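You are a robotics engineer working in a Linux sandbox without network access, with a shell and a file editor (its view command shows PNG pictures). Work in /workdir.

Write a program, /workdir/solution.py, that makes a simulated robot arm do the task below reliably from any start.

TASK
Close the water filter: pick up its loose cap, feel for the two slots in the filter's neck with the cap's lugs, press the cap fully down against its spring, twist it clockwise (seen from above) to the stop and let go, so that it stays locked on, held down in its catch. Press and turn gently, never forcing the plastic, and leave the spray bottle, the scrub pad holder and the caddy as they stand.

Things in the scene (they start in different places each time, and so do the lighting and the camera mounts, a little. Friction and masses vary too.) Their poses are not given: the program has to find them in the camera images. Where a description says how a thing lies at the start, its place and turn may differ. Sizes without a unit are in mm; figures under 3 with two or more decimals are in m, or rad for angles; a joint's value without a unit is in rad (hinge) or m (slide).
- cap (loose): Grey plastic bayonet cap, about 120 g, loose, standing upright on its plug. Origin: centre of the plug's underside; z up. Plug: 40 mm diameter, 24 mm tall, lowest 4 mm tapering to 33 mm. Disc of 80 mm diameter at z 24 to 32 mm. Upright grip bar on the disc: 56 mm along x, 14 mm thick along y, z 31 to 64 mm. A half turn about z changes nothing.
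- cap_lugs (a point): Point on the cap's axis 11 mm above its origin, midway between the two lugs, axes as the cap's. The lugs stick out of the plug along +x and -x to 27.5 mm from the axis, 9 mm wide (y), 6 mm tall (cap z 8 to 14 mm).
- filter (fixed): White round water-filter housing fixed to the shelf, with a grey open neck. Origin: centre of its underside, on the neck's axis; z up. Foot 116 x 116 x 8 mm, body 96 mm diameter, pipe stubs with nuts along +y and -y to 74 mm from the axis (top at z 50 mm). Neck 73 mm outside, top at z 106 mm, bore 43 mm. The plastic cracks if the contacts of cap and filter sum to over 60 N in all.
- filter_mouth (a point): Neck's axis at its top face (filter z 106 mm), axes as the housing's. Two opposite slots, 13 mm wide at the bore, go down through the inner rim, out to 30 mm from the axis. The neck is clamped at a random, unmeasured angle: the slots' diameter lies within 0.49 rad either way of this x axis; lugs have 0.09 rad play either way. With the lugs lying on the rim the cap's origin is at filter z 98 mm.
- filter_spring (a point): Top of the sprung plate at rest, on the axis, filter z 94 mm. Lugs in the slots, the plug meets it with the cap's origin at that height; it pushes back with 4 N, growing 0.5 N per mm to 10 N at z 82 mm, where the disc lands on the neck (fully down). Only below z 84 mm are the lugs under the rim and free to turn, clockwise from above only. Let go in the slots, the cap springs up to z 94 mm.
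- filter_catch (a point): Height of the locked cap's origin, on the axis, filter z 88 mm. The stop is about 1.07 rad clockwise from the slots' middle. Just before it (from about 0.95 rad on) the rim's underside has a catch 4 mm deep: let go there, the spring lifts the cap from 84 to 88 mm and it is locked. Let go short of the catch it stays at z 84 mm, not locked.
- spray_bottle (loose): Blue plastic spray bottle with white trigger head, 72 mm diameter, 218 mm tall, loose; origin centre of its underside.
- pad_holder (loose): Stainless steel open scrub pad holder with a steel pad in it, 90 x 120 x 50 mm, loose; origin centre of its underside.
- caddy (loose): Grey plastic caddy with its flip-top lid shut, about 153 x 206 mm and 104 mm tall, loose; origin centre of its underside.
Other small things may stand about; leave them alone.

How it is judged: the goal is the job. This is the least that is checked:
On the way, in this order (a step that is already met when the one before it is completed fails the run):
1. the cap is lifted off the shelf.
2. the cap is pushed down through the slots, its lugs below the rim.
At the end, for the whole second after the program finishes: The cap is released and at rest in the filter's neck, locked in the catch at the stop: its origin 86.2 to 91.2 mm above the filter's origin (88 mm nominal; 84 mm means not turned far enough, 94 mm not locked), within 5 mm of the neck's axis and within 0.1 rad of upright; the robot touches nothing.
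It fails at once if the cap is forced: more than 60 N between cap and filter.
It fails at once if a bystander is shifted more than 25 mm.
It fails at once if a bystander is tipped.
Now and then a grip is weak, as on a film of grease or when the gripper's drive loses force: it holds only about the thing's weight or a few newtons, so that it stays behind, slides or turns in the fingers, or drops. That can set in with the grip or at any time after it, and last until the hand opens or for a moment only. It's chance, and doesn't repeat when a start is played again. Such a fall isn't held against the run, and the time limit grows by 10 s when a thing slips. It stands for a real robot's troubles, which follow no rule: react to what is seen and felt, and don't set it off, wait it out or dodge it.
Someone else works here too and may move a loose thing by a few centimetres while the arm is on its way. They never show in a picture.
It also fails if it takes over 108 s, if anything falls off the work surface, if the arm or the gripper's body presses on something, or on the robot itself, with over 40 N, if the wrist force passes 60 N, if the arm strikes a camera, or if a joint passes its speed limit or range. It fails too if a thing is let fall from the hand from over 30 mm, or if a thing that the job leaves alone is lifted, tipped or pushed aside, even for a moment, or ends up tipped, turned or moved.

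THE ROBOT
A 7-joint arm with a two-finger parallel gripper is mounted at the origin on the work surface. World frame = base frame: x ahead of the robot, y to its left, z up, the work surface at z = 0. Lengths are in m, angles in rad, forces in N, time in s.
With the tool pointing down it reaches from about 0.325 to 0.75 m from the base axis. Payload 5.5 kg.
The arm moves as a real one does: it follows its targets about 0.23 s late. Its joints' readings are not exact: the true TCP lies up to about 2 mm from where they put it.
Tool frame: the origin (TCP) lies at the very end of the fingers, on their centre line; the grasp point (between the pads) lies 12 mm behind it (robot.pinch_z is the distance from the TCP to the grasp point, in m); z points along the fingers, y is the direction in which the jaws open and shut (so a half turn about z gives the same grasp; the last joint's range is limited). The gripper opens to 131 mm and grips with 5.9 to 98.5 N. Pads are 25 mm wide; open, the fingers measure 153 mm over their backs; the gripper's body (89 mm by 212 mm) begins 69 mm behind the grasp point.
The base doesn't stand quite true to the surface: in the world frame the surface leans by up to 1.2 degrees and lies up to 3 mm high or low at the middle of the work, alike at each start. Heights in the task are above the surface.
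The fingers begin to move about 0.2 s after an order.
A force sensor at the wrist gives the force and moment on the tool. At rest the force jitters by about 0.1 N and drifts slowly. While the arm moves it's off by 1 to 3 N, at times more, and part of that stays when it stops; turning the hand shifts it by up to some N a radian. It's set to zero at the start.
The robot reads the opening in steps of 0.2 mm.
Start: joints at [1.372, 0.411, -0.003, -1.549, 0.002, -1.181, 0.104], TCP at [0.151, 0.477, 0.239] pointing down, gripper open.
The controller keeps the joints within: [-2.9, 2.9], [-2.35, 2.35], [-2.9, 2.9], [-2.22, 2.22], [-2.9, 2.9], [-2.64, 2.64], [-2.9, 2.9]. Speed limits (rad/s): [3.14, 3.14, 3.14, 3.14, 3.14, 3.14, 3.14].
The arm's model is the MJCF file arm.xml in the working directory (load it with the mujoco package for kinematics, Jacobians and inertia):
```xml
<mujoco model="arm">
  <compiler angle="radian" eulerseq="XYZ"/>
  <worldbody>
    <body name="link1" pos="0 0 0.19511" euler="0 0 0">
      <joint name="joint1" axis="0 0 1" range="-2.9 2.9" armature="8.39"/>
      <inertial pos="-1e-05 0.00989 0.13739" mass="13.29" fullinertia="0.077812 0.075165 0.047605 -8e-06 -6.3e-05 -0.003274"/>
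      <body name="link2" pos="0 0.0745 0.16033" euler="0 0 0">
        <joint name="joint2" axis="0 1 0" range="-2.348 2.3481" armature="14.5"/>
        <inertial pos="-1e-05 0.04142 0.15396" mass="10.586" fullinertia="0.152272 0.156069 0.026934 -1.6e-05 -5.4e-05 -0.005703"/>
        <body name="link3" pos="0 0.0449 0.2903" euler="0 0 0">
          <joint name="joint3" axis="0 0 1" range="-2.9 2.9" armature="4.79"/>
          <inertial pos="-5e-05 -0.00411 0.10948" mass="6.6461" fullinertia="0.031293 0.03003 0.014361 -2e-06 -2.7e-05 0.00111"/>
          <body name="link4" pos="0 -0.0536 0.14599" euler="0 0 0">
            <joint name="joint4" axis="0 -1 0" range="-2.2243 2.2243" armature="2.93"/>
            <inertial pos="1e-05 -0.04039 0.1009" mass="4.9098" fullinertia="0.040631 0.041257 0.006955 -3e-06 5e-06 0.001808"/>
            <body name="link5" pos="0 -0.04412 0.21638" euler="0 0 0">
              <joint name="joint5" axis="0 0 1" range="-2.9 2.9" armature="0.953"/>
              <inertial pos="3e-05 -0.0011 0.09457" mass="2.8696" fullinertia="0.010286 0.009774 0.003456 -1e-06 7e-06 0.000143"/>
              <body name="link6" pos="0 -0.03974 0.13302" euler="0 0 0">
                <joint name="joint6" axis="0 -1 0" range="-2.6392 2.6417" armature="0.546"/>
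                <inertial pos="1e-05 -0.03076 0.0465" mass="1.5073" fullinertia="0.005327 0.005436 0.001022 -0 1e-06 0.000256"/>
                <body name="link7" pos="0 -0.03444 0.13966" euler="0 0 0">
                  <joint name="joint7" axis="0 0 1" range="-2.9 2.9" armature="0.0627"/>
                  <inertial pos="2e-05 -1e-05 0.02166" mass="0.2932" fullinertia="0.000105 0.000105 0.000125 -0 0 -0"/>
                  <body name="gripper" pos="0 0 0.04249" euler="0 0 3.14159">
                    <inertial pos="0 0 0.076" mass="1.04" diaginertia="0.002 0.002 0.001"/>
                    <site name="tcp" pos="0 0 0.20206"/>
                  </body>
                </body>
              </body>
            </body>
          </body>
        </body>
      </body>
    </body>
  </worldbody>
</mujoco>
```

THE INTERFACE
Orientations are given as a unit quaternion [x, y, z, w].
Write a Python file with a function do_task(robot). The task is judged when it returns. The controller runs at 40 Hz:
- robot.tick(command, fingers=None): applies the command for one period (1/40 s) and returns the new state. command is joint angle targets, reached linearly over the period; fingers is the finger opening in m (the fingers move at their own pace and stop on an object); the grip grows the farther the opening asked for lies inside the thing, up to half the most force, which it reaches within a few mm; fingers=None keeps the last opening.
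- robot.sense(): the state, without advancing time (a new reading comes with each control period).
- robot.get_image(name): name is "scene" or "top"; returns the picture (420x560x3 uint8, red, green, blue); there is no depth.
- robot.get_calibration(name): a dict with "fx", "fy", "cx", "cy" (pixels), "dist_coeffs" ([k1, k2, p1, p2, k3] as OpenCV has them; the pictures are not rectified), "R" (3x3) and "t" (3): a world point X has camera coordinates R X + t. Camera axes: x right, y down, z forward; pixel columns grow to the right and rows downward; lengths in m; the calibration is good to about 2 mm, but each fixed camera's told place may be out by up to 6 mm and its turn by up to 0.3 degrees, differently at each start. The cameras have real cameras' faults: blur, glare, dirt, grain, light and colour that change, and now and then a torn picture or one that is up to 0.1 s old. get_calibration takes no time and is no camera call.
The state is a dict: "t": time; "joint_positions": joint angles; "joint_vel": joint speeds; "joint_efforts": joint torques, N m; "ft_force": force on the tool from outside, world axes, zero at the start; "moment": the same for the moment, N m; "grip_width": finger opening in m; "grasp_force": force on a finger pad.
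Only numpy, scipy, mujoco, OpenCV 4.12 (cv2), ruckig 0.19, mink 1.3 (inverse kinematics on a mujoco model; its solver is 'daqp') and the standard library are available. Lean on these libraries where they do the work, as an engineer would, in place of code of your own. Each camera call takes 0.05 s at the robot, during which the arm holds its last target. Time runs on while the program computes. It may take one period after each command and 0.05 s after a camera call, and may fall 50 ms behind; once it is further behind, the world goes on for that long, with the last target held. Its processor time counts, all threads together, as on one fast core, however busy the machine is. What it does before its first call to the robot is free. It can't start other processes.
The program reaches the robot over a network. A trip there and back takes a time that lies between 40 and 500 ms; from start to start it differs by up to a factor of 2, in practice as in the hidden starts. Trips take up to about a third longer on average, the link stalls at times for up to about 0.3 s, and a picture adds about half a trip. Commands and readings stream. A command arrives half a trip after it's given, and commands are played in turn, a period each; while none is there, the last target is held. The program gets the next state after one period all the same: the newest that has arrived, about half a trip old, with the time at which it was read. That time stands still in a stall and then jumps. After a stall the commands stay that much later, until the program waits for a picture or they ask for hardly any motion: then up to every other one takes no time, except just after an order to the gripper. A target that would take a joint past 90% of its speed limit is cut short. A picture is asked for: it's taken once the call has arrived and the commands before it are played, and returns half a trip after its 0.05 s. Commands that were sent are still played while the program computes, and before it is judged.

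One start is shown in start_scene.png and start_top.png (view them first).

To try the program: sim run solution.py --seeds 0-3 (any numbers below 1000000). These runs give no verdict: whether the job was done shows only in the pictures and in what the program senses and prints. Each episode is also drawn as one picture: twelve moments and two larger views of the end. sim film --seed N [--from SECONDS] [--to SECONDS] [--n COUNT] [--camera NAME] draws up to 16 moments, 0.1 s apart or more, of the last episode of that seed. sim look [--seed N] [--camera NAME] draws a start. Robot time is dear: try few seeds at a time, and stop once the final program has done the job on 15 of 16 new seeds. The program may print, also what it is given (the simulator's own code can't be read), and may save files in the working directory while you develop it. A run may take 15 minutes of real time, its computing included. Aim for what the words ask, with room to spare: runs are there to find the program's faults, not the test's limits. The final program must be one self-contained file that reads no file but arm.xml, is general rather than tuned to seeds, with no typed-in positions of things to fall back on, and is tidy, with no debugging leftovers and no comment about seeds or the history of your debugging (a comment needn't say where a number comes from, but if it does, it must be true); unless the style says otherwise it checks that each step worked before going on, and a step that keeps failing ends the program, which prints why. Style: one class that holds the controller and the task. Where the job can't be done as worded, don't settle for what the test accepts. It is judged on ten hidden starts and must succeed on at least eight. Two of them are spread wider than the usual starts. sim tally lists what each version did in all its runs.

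View /workdir/start_scene.png

View /workdir/start_top.png

```bash
cd /workdir; ls -la; sim --help; nproc; python -V
```

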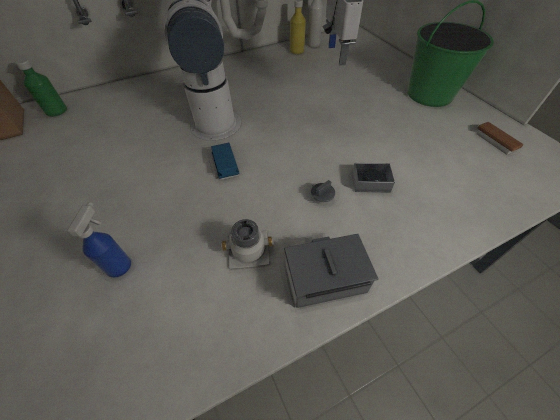

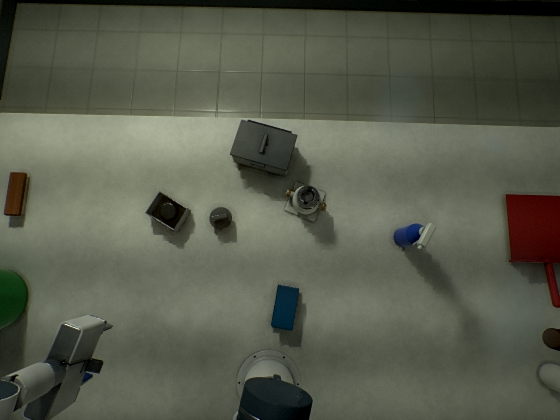

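```text
total 636
drwxr-xr-x  3 agent agent   4096 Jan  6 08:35 .
drwxr-xr-x 23 root  root    4096 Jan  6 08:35 ..
-rw-r--r--  1 agent agent   2440 Jan  1  1970 arm.xml
drwxr-xr-x  2 agent agent   4096 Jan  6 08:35 pics
-rw-r--r--  1 agent agent 348353 Jan  1  1970 start_scene.png
-rw-r--r--  1 agent agent 281213 Jan  1  1970 start_top.png
usage: sim [-h] {run,look,film,tally} ...

positional arguments:
  {run,look,film,tally}

options:
  -h, --help            show this help message and exit
4
Python 3.13.15
```

```bash
cd /workdir; for c in run look film tally; do sim $c --help; done; ls pics; sim look --seed 1; ls pics
```

```text
usage: sim run [-h] [--seeds SEEDS] [--film] program

positional arguments:
  program

options:
  -h, --help     show this help message and exit
  --seeds SEEDS
  --film
usage: sim look [-h] [--seed SEED] [--camera CAMERA]

options:
  -h, --help       show this help message and exit
  --seed SEED
  --camera CAMERA
usage: sim film [-h] [--seed SEED] [--from START] [--to STOP] [--n N]
                [--camera CAMERA]

options:
  -h, --help       show this help message and exit
  --seed SEED
  --from START
  --to STOP
  --n N
  --camera CAMERA
usage: sim tally [-h] [program]

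positional arguments:
  program

options:
  -h, --help  show this help message and exit
picture: /workdir/pics/look_1.png
look_1.png
```

```bash
cd /workdir; mkdir -p data; cat > grab.py <<'E'
import numpy as np, pickle, time, os
def do_task(robot):
    s=robot.sense(); print(s, robot.pinch_z, [a for a in dir(robot) if not a.startswith('_')])
    d={'cal':{n:robot.get_calibration(n) for n in('scene','top')},'img':{'scene':[],'top':[]}}
    for i in range(4):
        for n in('scene','top'):
            d['img'][n].append(robot.get_image(n)); print(n,round(robot.sense()['t'],3),end='; ')
    print(d['cal'])
    k=len(os.listdir('/workdir/data'))
    pickle.dump(d,open(f'/workdir/data/g{k}.pkl','wb'))
E
sim run grab.py --seeds 0-0; ls data
```

View /workdir/pics/look_1.png

```text
seed 0: ran (4.2 s)
  peaks (forces smoothed over 0.04 s; joint_speed as a share of its limit): {'wrist_N': 0.14, 'joint_speed': 0.0}
  printed:
    {'t': 0.0, 'joint_positions': array([ 1.37159255,  0.41147584, -0.00209019, -1.54923895,  0.00273519,
           -1.18108908,  0.10392463]), 'joint_vel': array([-0.00121693, -0.0012409 , -0.00110807,  0.00073546,  0.00076736,
            0.00293636,  0.00059813]), 'joint_efforts': array([ 1.34305045e-03, -8.44927746e+01, -4.95320898e+00,  2.97788375e+01,
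           -1.88830787e+00, -5.29248915e-02,  2.61395477e-02]), 'ft_force': array([0., 0., 0.]), 'moment': array([-0.00153233, -0.00099117, -0.00230487]), 'grasp_force': 0.0, 'grip_width': 0.131095} 0.0115 ['MotionError', 'get_calibration', 'get_image', 'pinch_z', 'sense', 'tick']
    scene 0.242; top 0.583; scene 0.975; top 1.3; scene 1.692; top 2.008; scene 2.417; top 2.8; {'scene': {'fx': 294.62222222222226, 'fy': 294.62222222222226, 'cx': 279.5, 'cy': 209.5, 'dist_coeffs': array([ 0.003 , -0.0001,  0.    ,  0.    ,  0.    ]), 'R': array([[ 0.42876197,  0.90332328,  0.01304726],
           [ 0.71735737, -0.33164362, -0.61270785],
           [-0.54914622,  0.27206538, -0.79020178]]), 't': array([-0.25683389, -0.35248983,  1.28114784])}, 'top': {'fx': 344.45250000000004, 'fy': 343.56, 'cx': 272.12375, 'cy': 211.46875, 'dist_coeffs': array([-0.05142,  0.05377, -0.00019,  0.00067, -0.01749]), 'R': array([[-0.00728744, -0.99994275, -0.00783545],
           [-0.98217715,  0.00862924, -0.18775939],
           [ 0.18781626,  0.00632752, -0.9821838 ]]), 't': array([0.00294726, 0.58880155, 1.12114634])}}
1 run
g0.pkl
```

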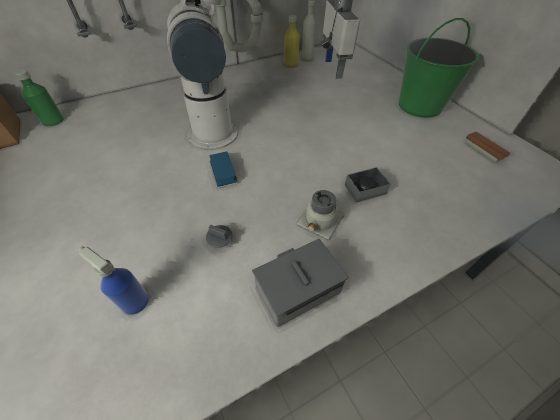

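```bash
cd /workdir; cat > grab.py <<'E'
import numpy as np, pickle, time, os
def do_task(robot):
    d={'cal':{n:robot.get_calibration(n) for n in('scene','top')},'img':{'scene':[],'top':[]}}
    for i in range(3):
        for n in('scene','top'):
            d['img'][n].append(robot.get_image(n))
    k=time.time_ns()
    pickle.dump(d,open(f'/workdir/data/t{k}.pkl','wb')); print(k, robot.sense()['t'])
E
sim run grab.py --seeds 1-11 > log.txt; grep -v peaks log.txt | tr '\n' ' '; python - <<'E'
import re,os
t=open('/workdir/log.txt').read()
for s,k in re.findall(r'seed (\d+):.*?printed:\s+(\d+)',t,re.S): os.rename(f'/workdir/data/t{k}.pkl',f'/workdir/data/g{s}.pkl')
import pickle,cv2,numpy as np
for n in('top','scene'):
    ims=[pickle.load(open(f'/workdir/data/g{i}.pkl','rb'))['img'][n][0] for i in range(12)]
    cv2.imwrite(f'/workdir/pics/all_{n}.png',np.vstack([np.hstack(ims[i:i+3]) for i in range(0,12,3)])[...,::-1])
E
```

View /workdir/pics/all_top.png

View /workdir/pics/all_scene.png

```text
seed 1: ran (2.73 s)   printed:     1799224692651707989 1.3583 seed 2: ran (2.77 s)   printed:     1799224693203350961 1.4083 seed 3: ran (3.28 s)   printed:     1799224693081300249 1.8667 seed 4: ran (3.45 s)   printed:     1799224693315484468 2.0583 seed 5: ran (3.38 s)   printed:     1799224696285747454 1.9833 seed 6: ran (3.23 s)   printed:     1799224696853369960 1.8417 seed 7: ran (3.16 s)   printed:     1799224697001465340 1.7833 seed 8: ran (3.32 s)   printed:     1799224696867821631 1.9083 seed 9: ran (2.96 s)   printed:     1799224699389596679 1.5833 seed 10: ran (2.79 s)   printed:     1799224699922299113 1.4417 seed 11: ran (3.24 s)   printed:     1799224699972774628 1.8583 11 run
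```

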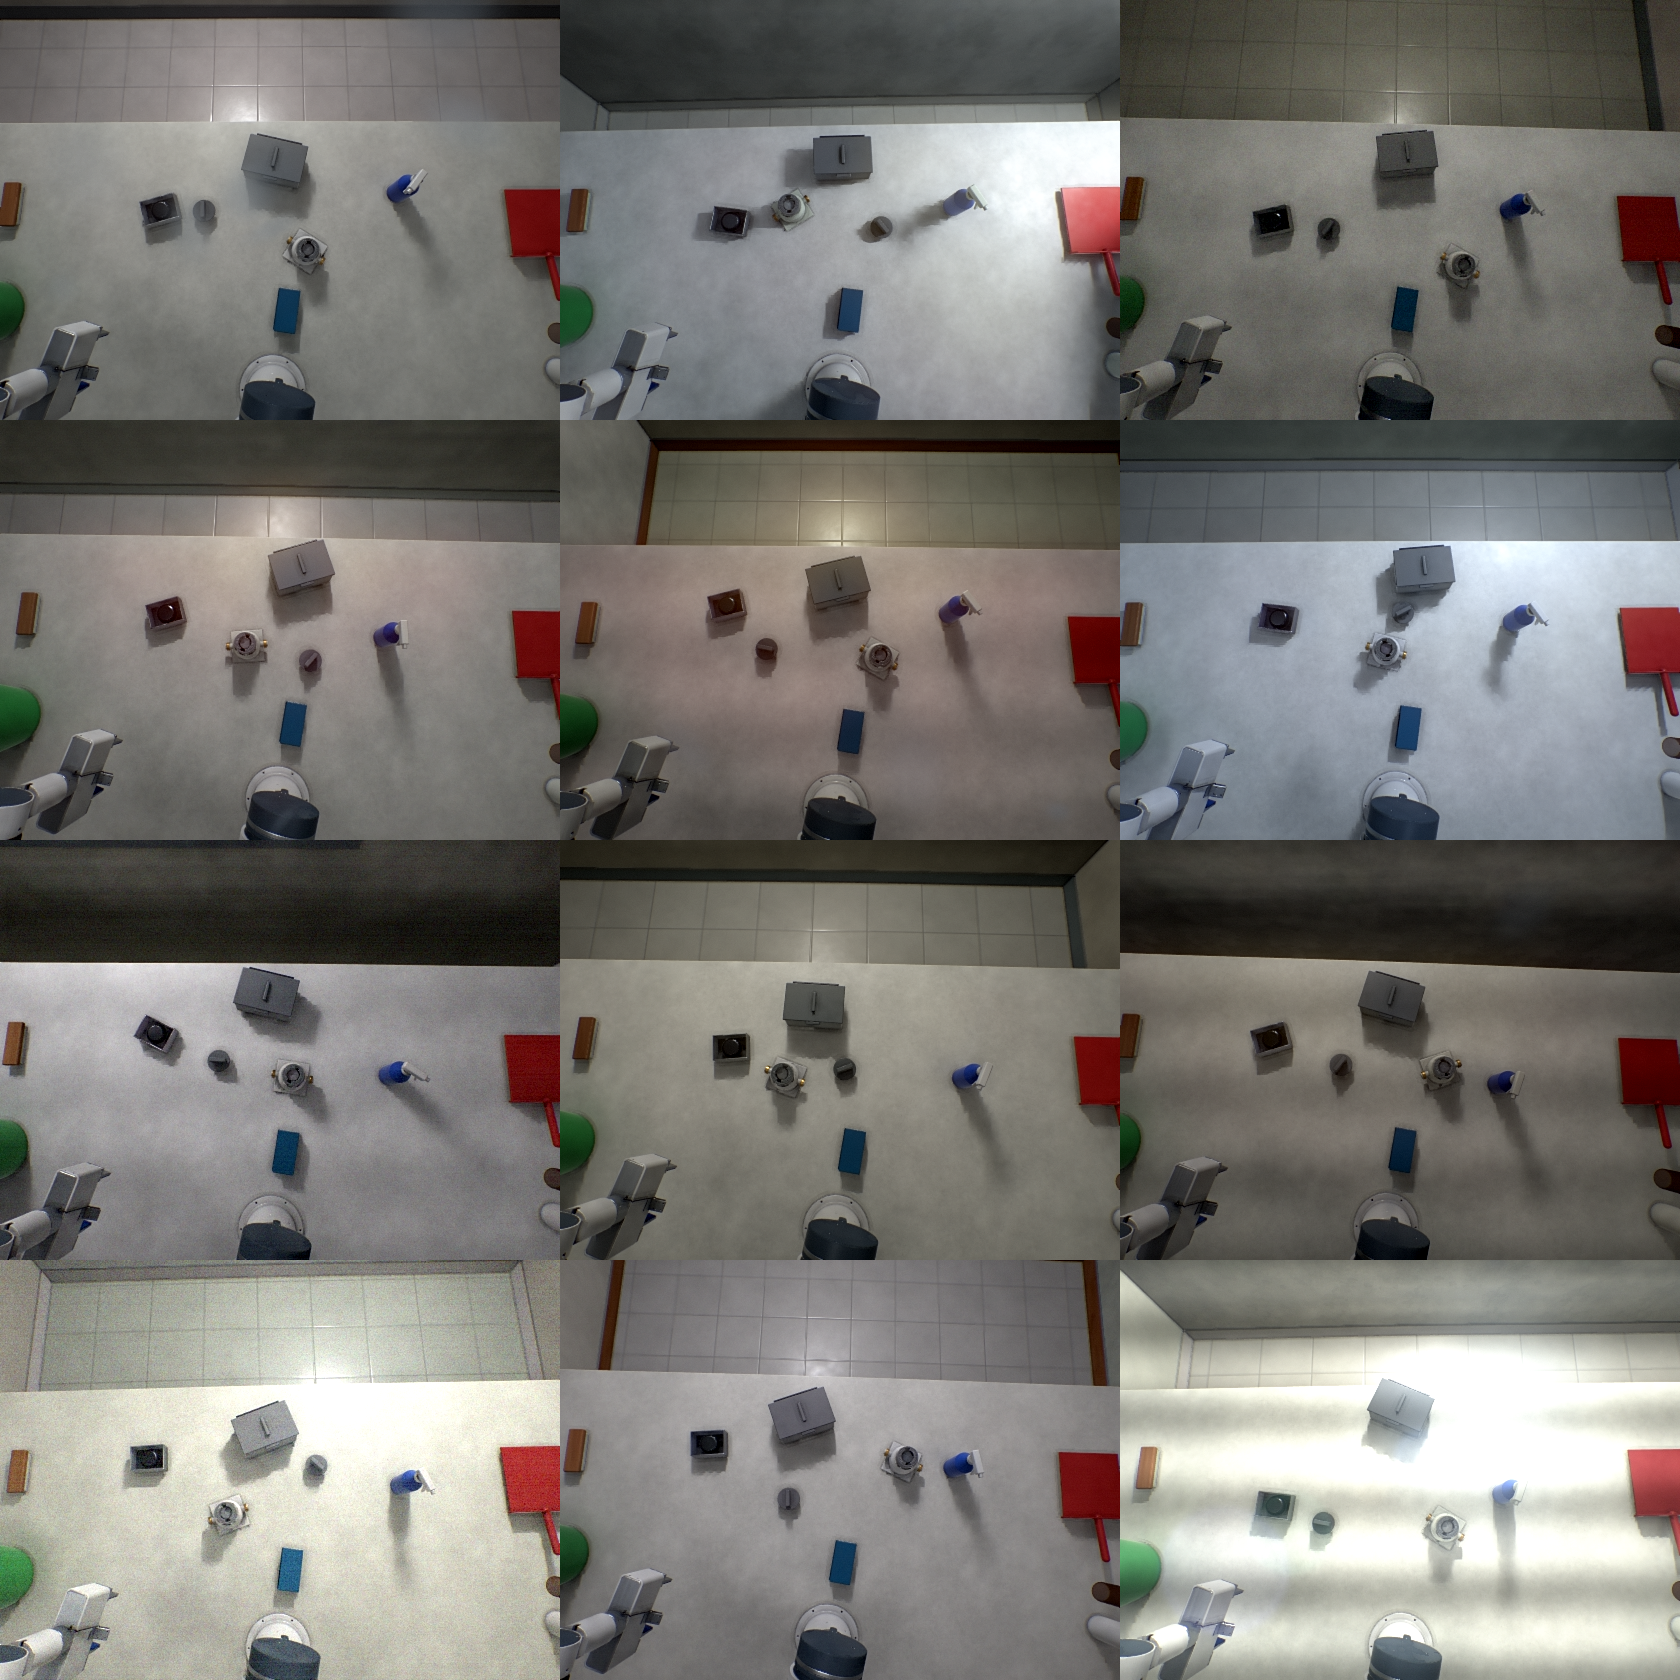

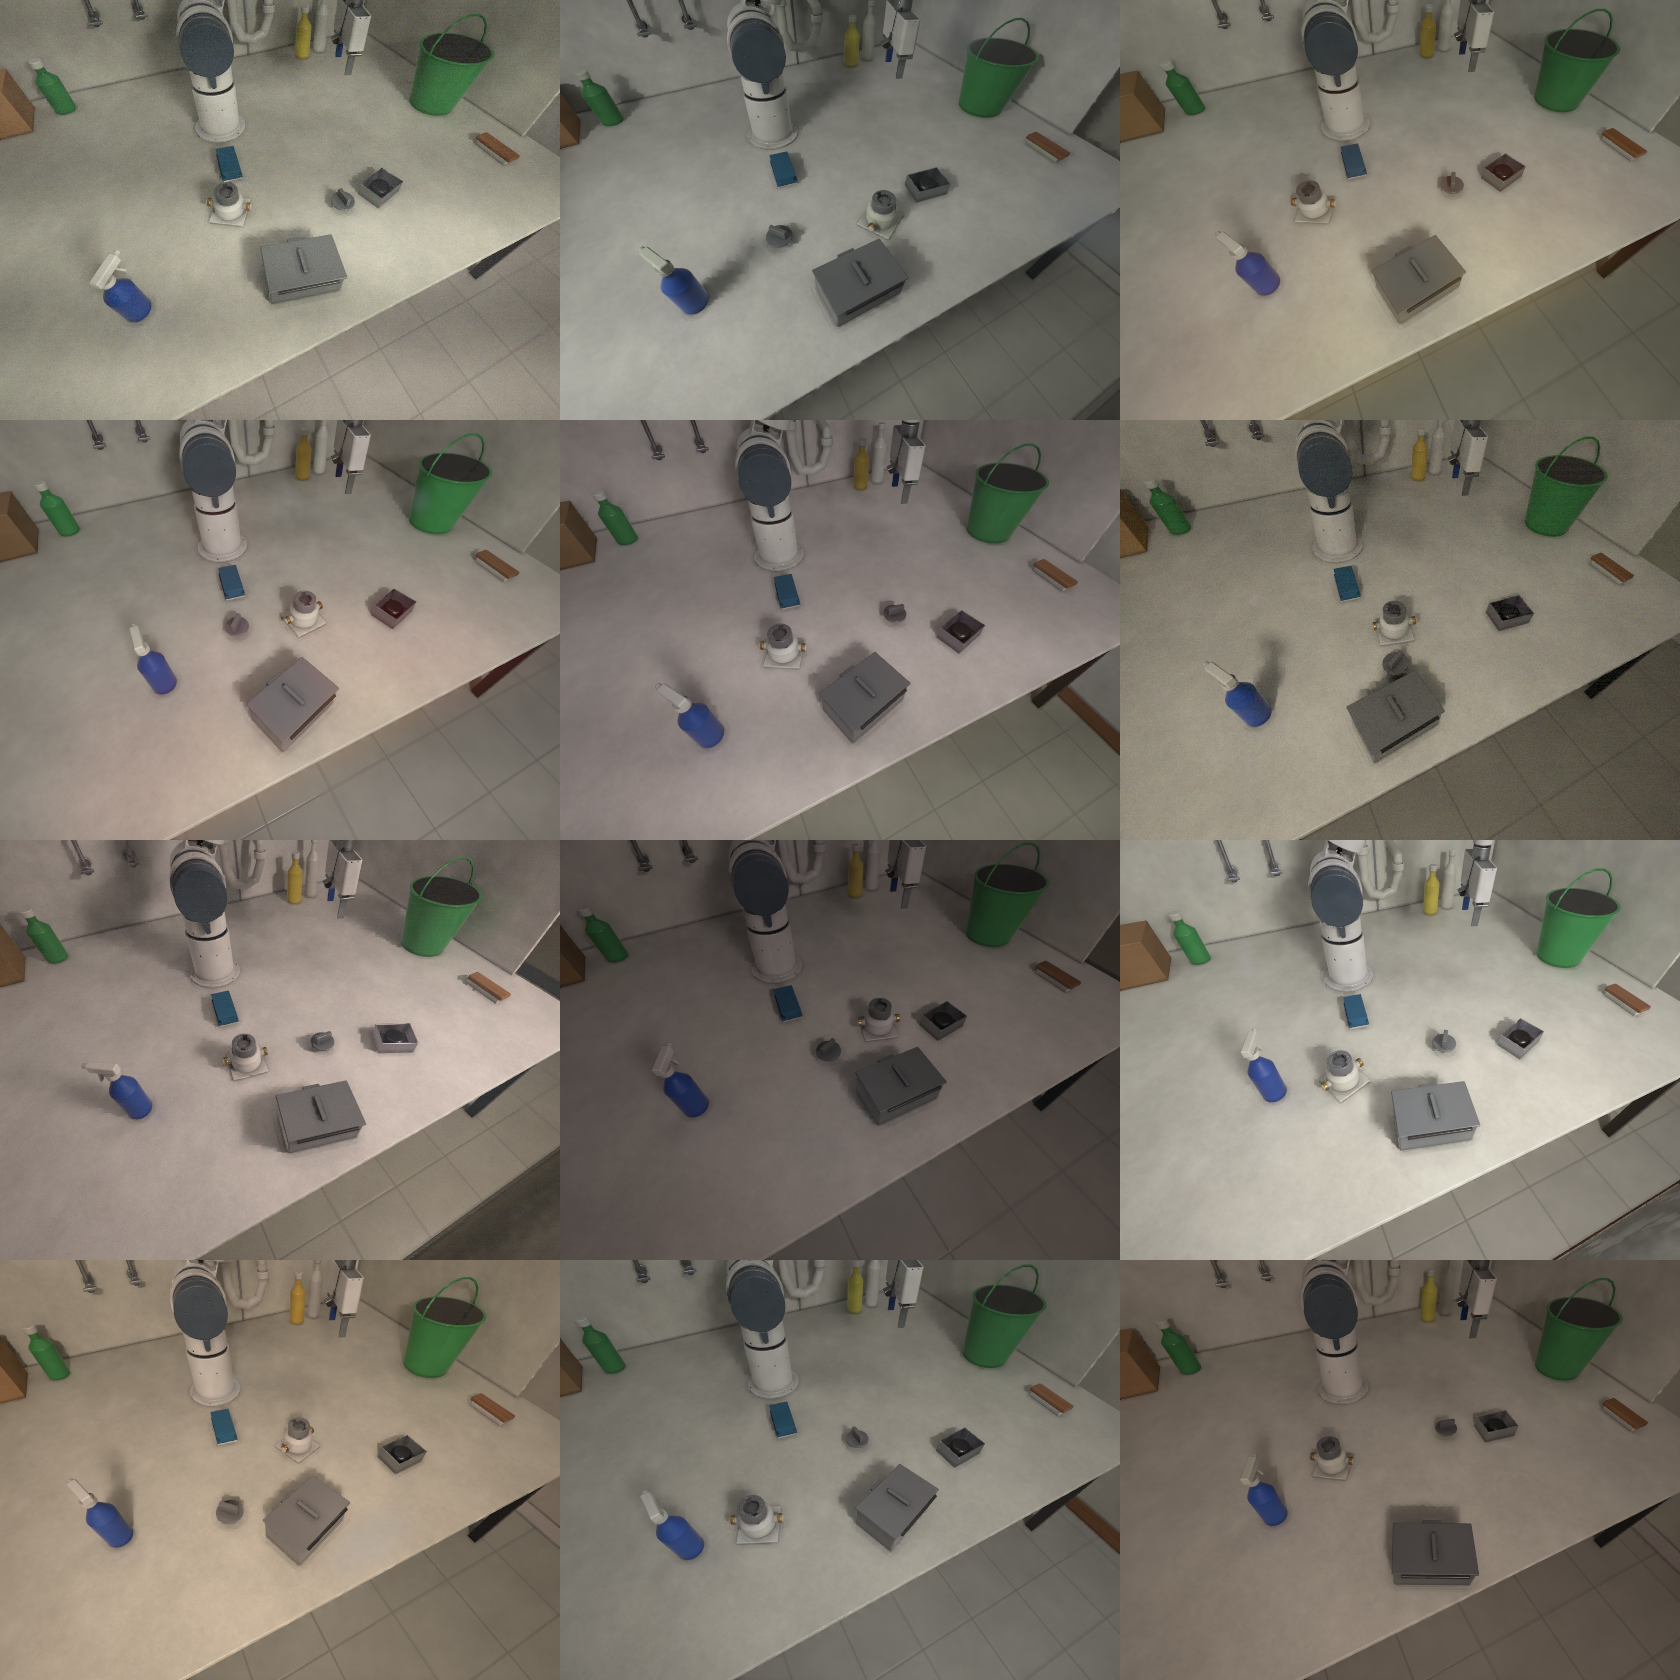

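```bash
cd /workdir; cat > common.py <<'E'
import pickle,cv2,numpy as np
def load(i): return pickle.load(open(f'/workdir/data/g{i}.pkl','rb'))
def K(c): return np.array([[c['fx'],0,c['cx']],[0,c['fy'],c['cy']],[0,0,1]])
def proj(c,X):
    return cv2.projectPoints(np.asarray(X,float).reshape(-1,3),cv2.Rodrigues(c['R'])[0],c['t'],K(c),c['dist_coeffs'])[0].reshape(-1,2)
def back(c,uv,z):
    p=cv2.undistortPoints(np.array([[uv]],float),K(c),c['dist_coeffs'])[0,0]
    d=c['R'].T@np.r_[p,1];o=-c['R'].T@c['t'];return o+d*(z-o[2])/d[2]
CAP=[(204,210),(880,227),(1328,229),(310,661),(766,649),(1402,612),(218,1060),(845,1069),(1341,1064),(316,1464),(789,1499),(1323,1523)]
FIL=[(307,248),(790,205),(1464,265),(245,644),(881,655),(1386,649),(293,1076),(784,1073),(1443,1070),(228,1511),(904,1459),(1446,1526)]
CAP=[(u%560,v%420) for u,v in CAP];FIL=[(u%560,v%420) for u,v in FIL]
E
python - <<'E'
from common import *
for nm,P,z,r in(('cap',CAP,.03,22),('fil',FIL,.1,32)):
    T=[]
    for i in range(12):
        d=load(i);X=back(d['cal']['top'],P[i],z);print(nm,i,X.round(3))
        for n in('top','scene'):
            im=np.mean(d['img'][n],0);u,v=proj(d['cal'][n],X)[0].round().astype(int)
            c=im[v-r:v+r,u-r:u+r];c=(c-c.min())/(c.max()-c.min())*255
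            T.append(cv2.resize(c,(280,280),interpolation=cv2.INTER_CUBIC))
    cv2.imwrite(f'pics/z_{nm}.png',np.vstack([np.hstack(T[i:i+6]) for i in range(0,24,6)])[...,::-1])
for n in('top','scene'):c=d['cal'][n];print(-c['R'].T@c['t'])
E
```

View /workdir/pics/z_cap.png

View /workdir/pics/z_fil.png

```text
cap 0 [0.601 0.237 0.03 ]
cap 1 [ 0.529 -0.156  0.03 ]
cap 2 [0.529 0.224 0.03 ]
cap 3 [ 0.47 -0.11  0.03]
cap 4 [0.53  0.256 0.03 ]
cap 5 [ 0.653 -0.036  0.03 ]
cap 6 [0.564 0.188 0.03 ]
cap 7 [ 0.531 -0.022  0.03 ]
cap 8 [0.54  0.167 0.03 ]
cap 9 [ 0.625 -0.152  0.03 ]
cap 10 [0.467 0.147 0.03 ]
cap 11 [0.406 0.265 0.03 ]
fil 0 [ 0.459 -0.114  0.1  ]
fil 1 [0.6   0.153 0.1  ]
fil 2 [ 0.406 -0.24   0.1  ]
fil 3 [0.517 0.113 0.1  ]
fil 4 [ 0.503 -0.143  0.1  ]
fil 5 [0.512 0.022 0.1  ]
fil 6 [ 0.503 -0.072  0.1  ]
fil 7 [0.501 0.178 0.1  ]
fil 8 [ 0.519 -0.18   0.1  ]
fil 9 [0.459 0.155 0.1  ]
fil 10 [ 0.608 -0.244  0.1  ]
fil 11 [ 0.391 -0.156  0.1  ]
[ 0.35715314 -0.00709942  1.24336289]
[ 1.06128496 -0.21689204  0.78492364]
[ WARN:0@0.159] global loadsave.cpp:1063 imwrite_ Unsupported depth image for selected encoder is fallbacked to CV_8U.
```

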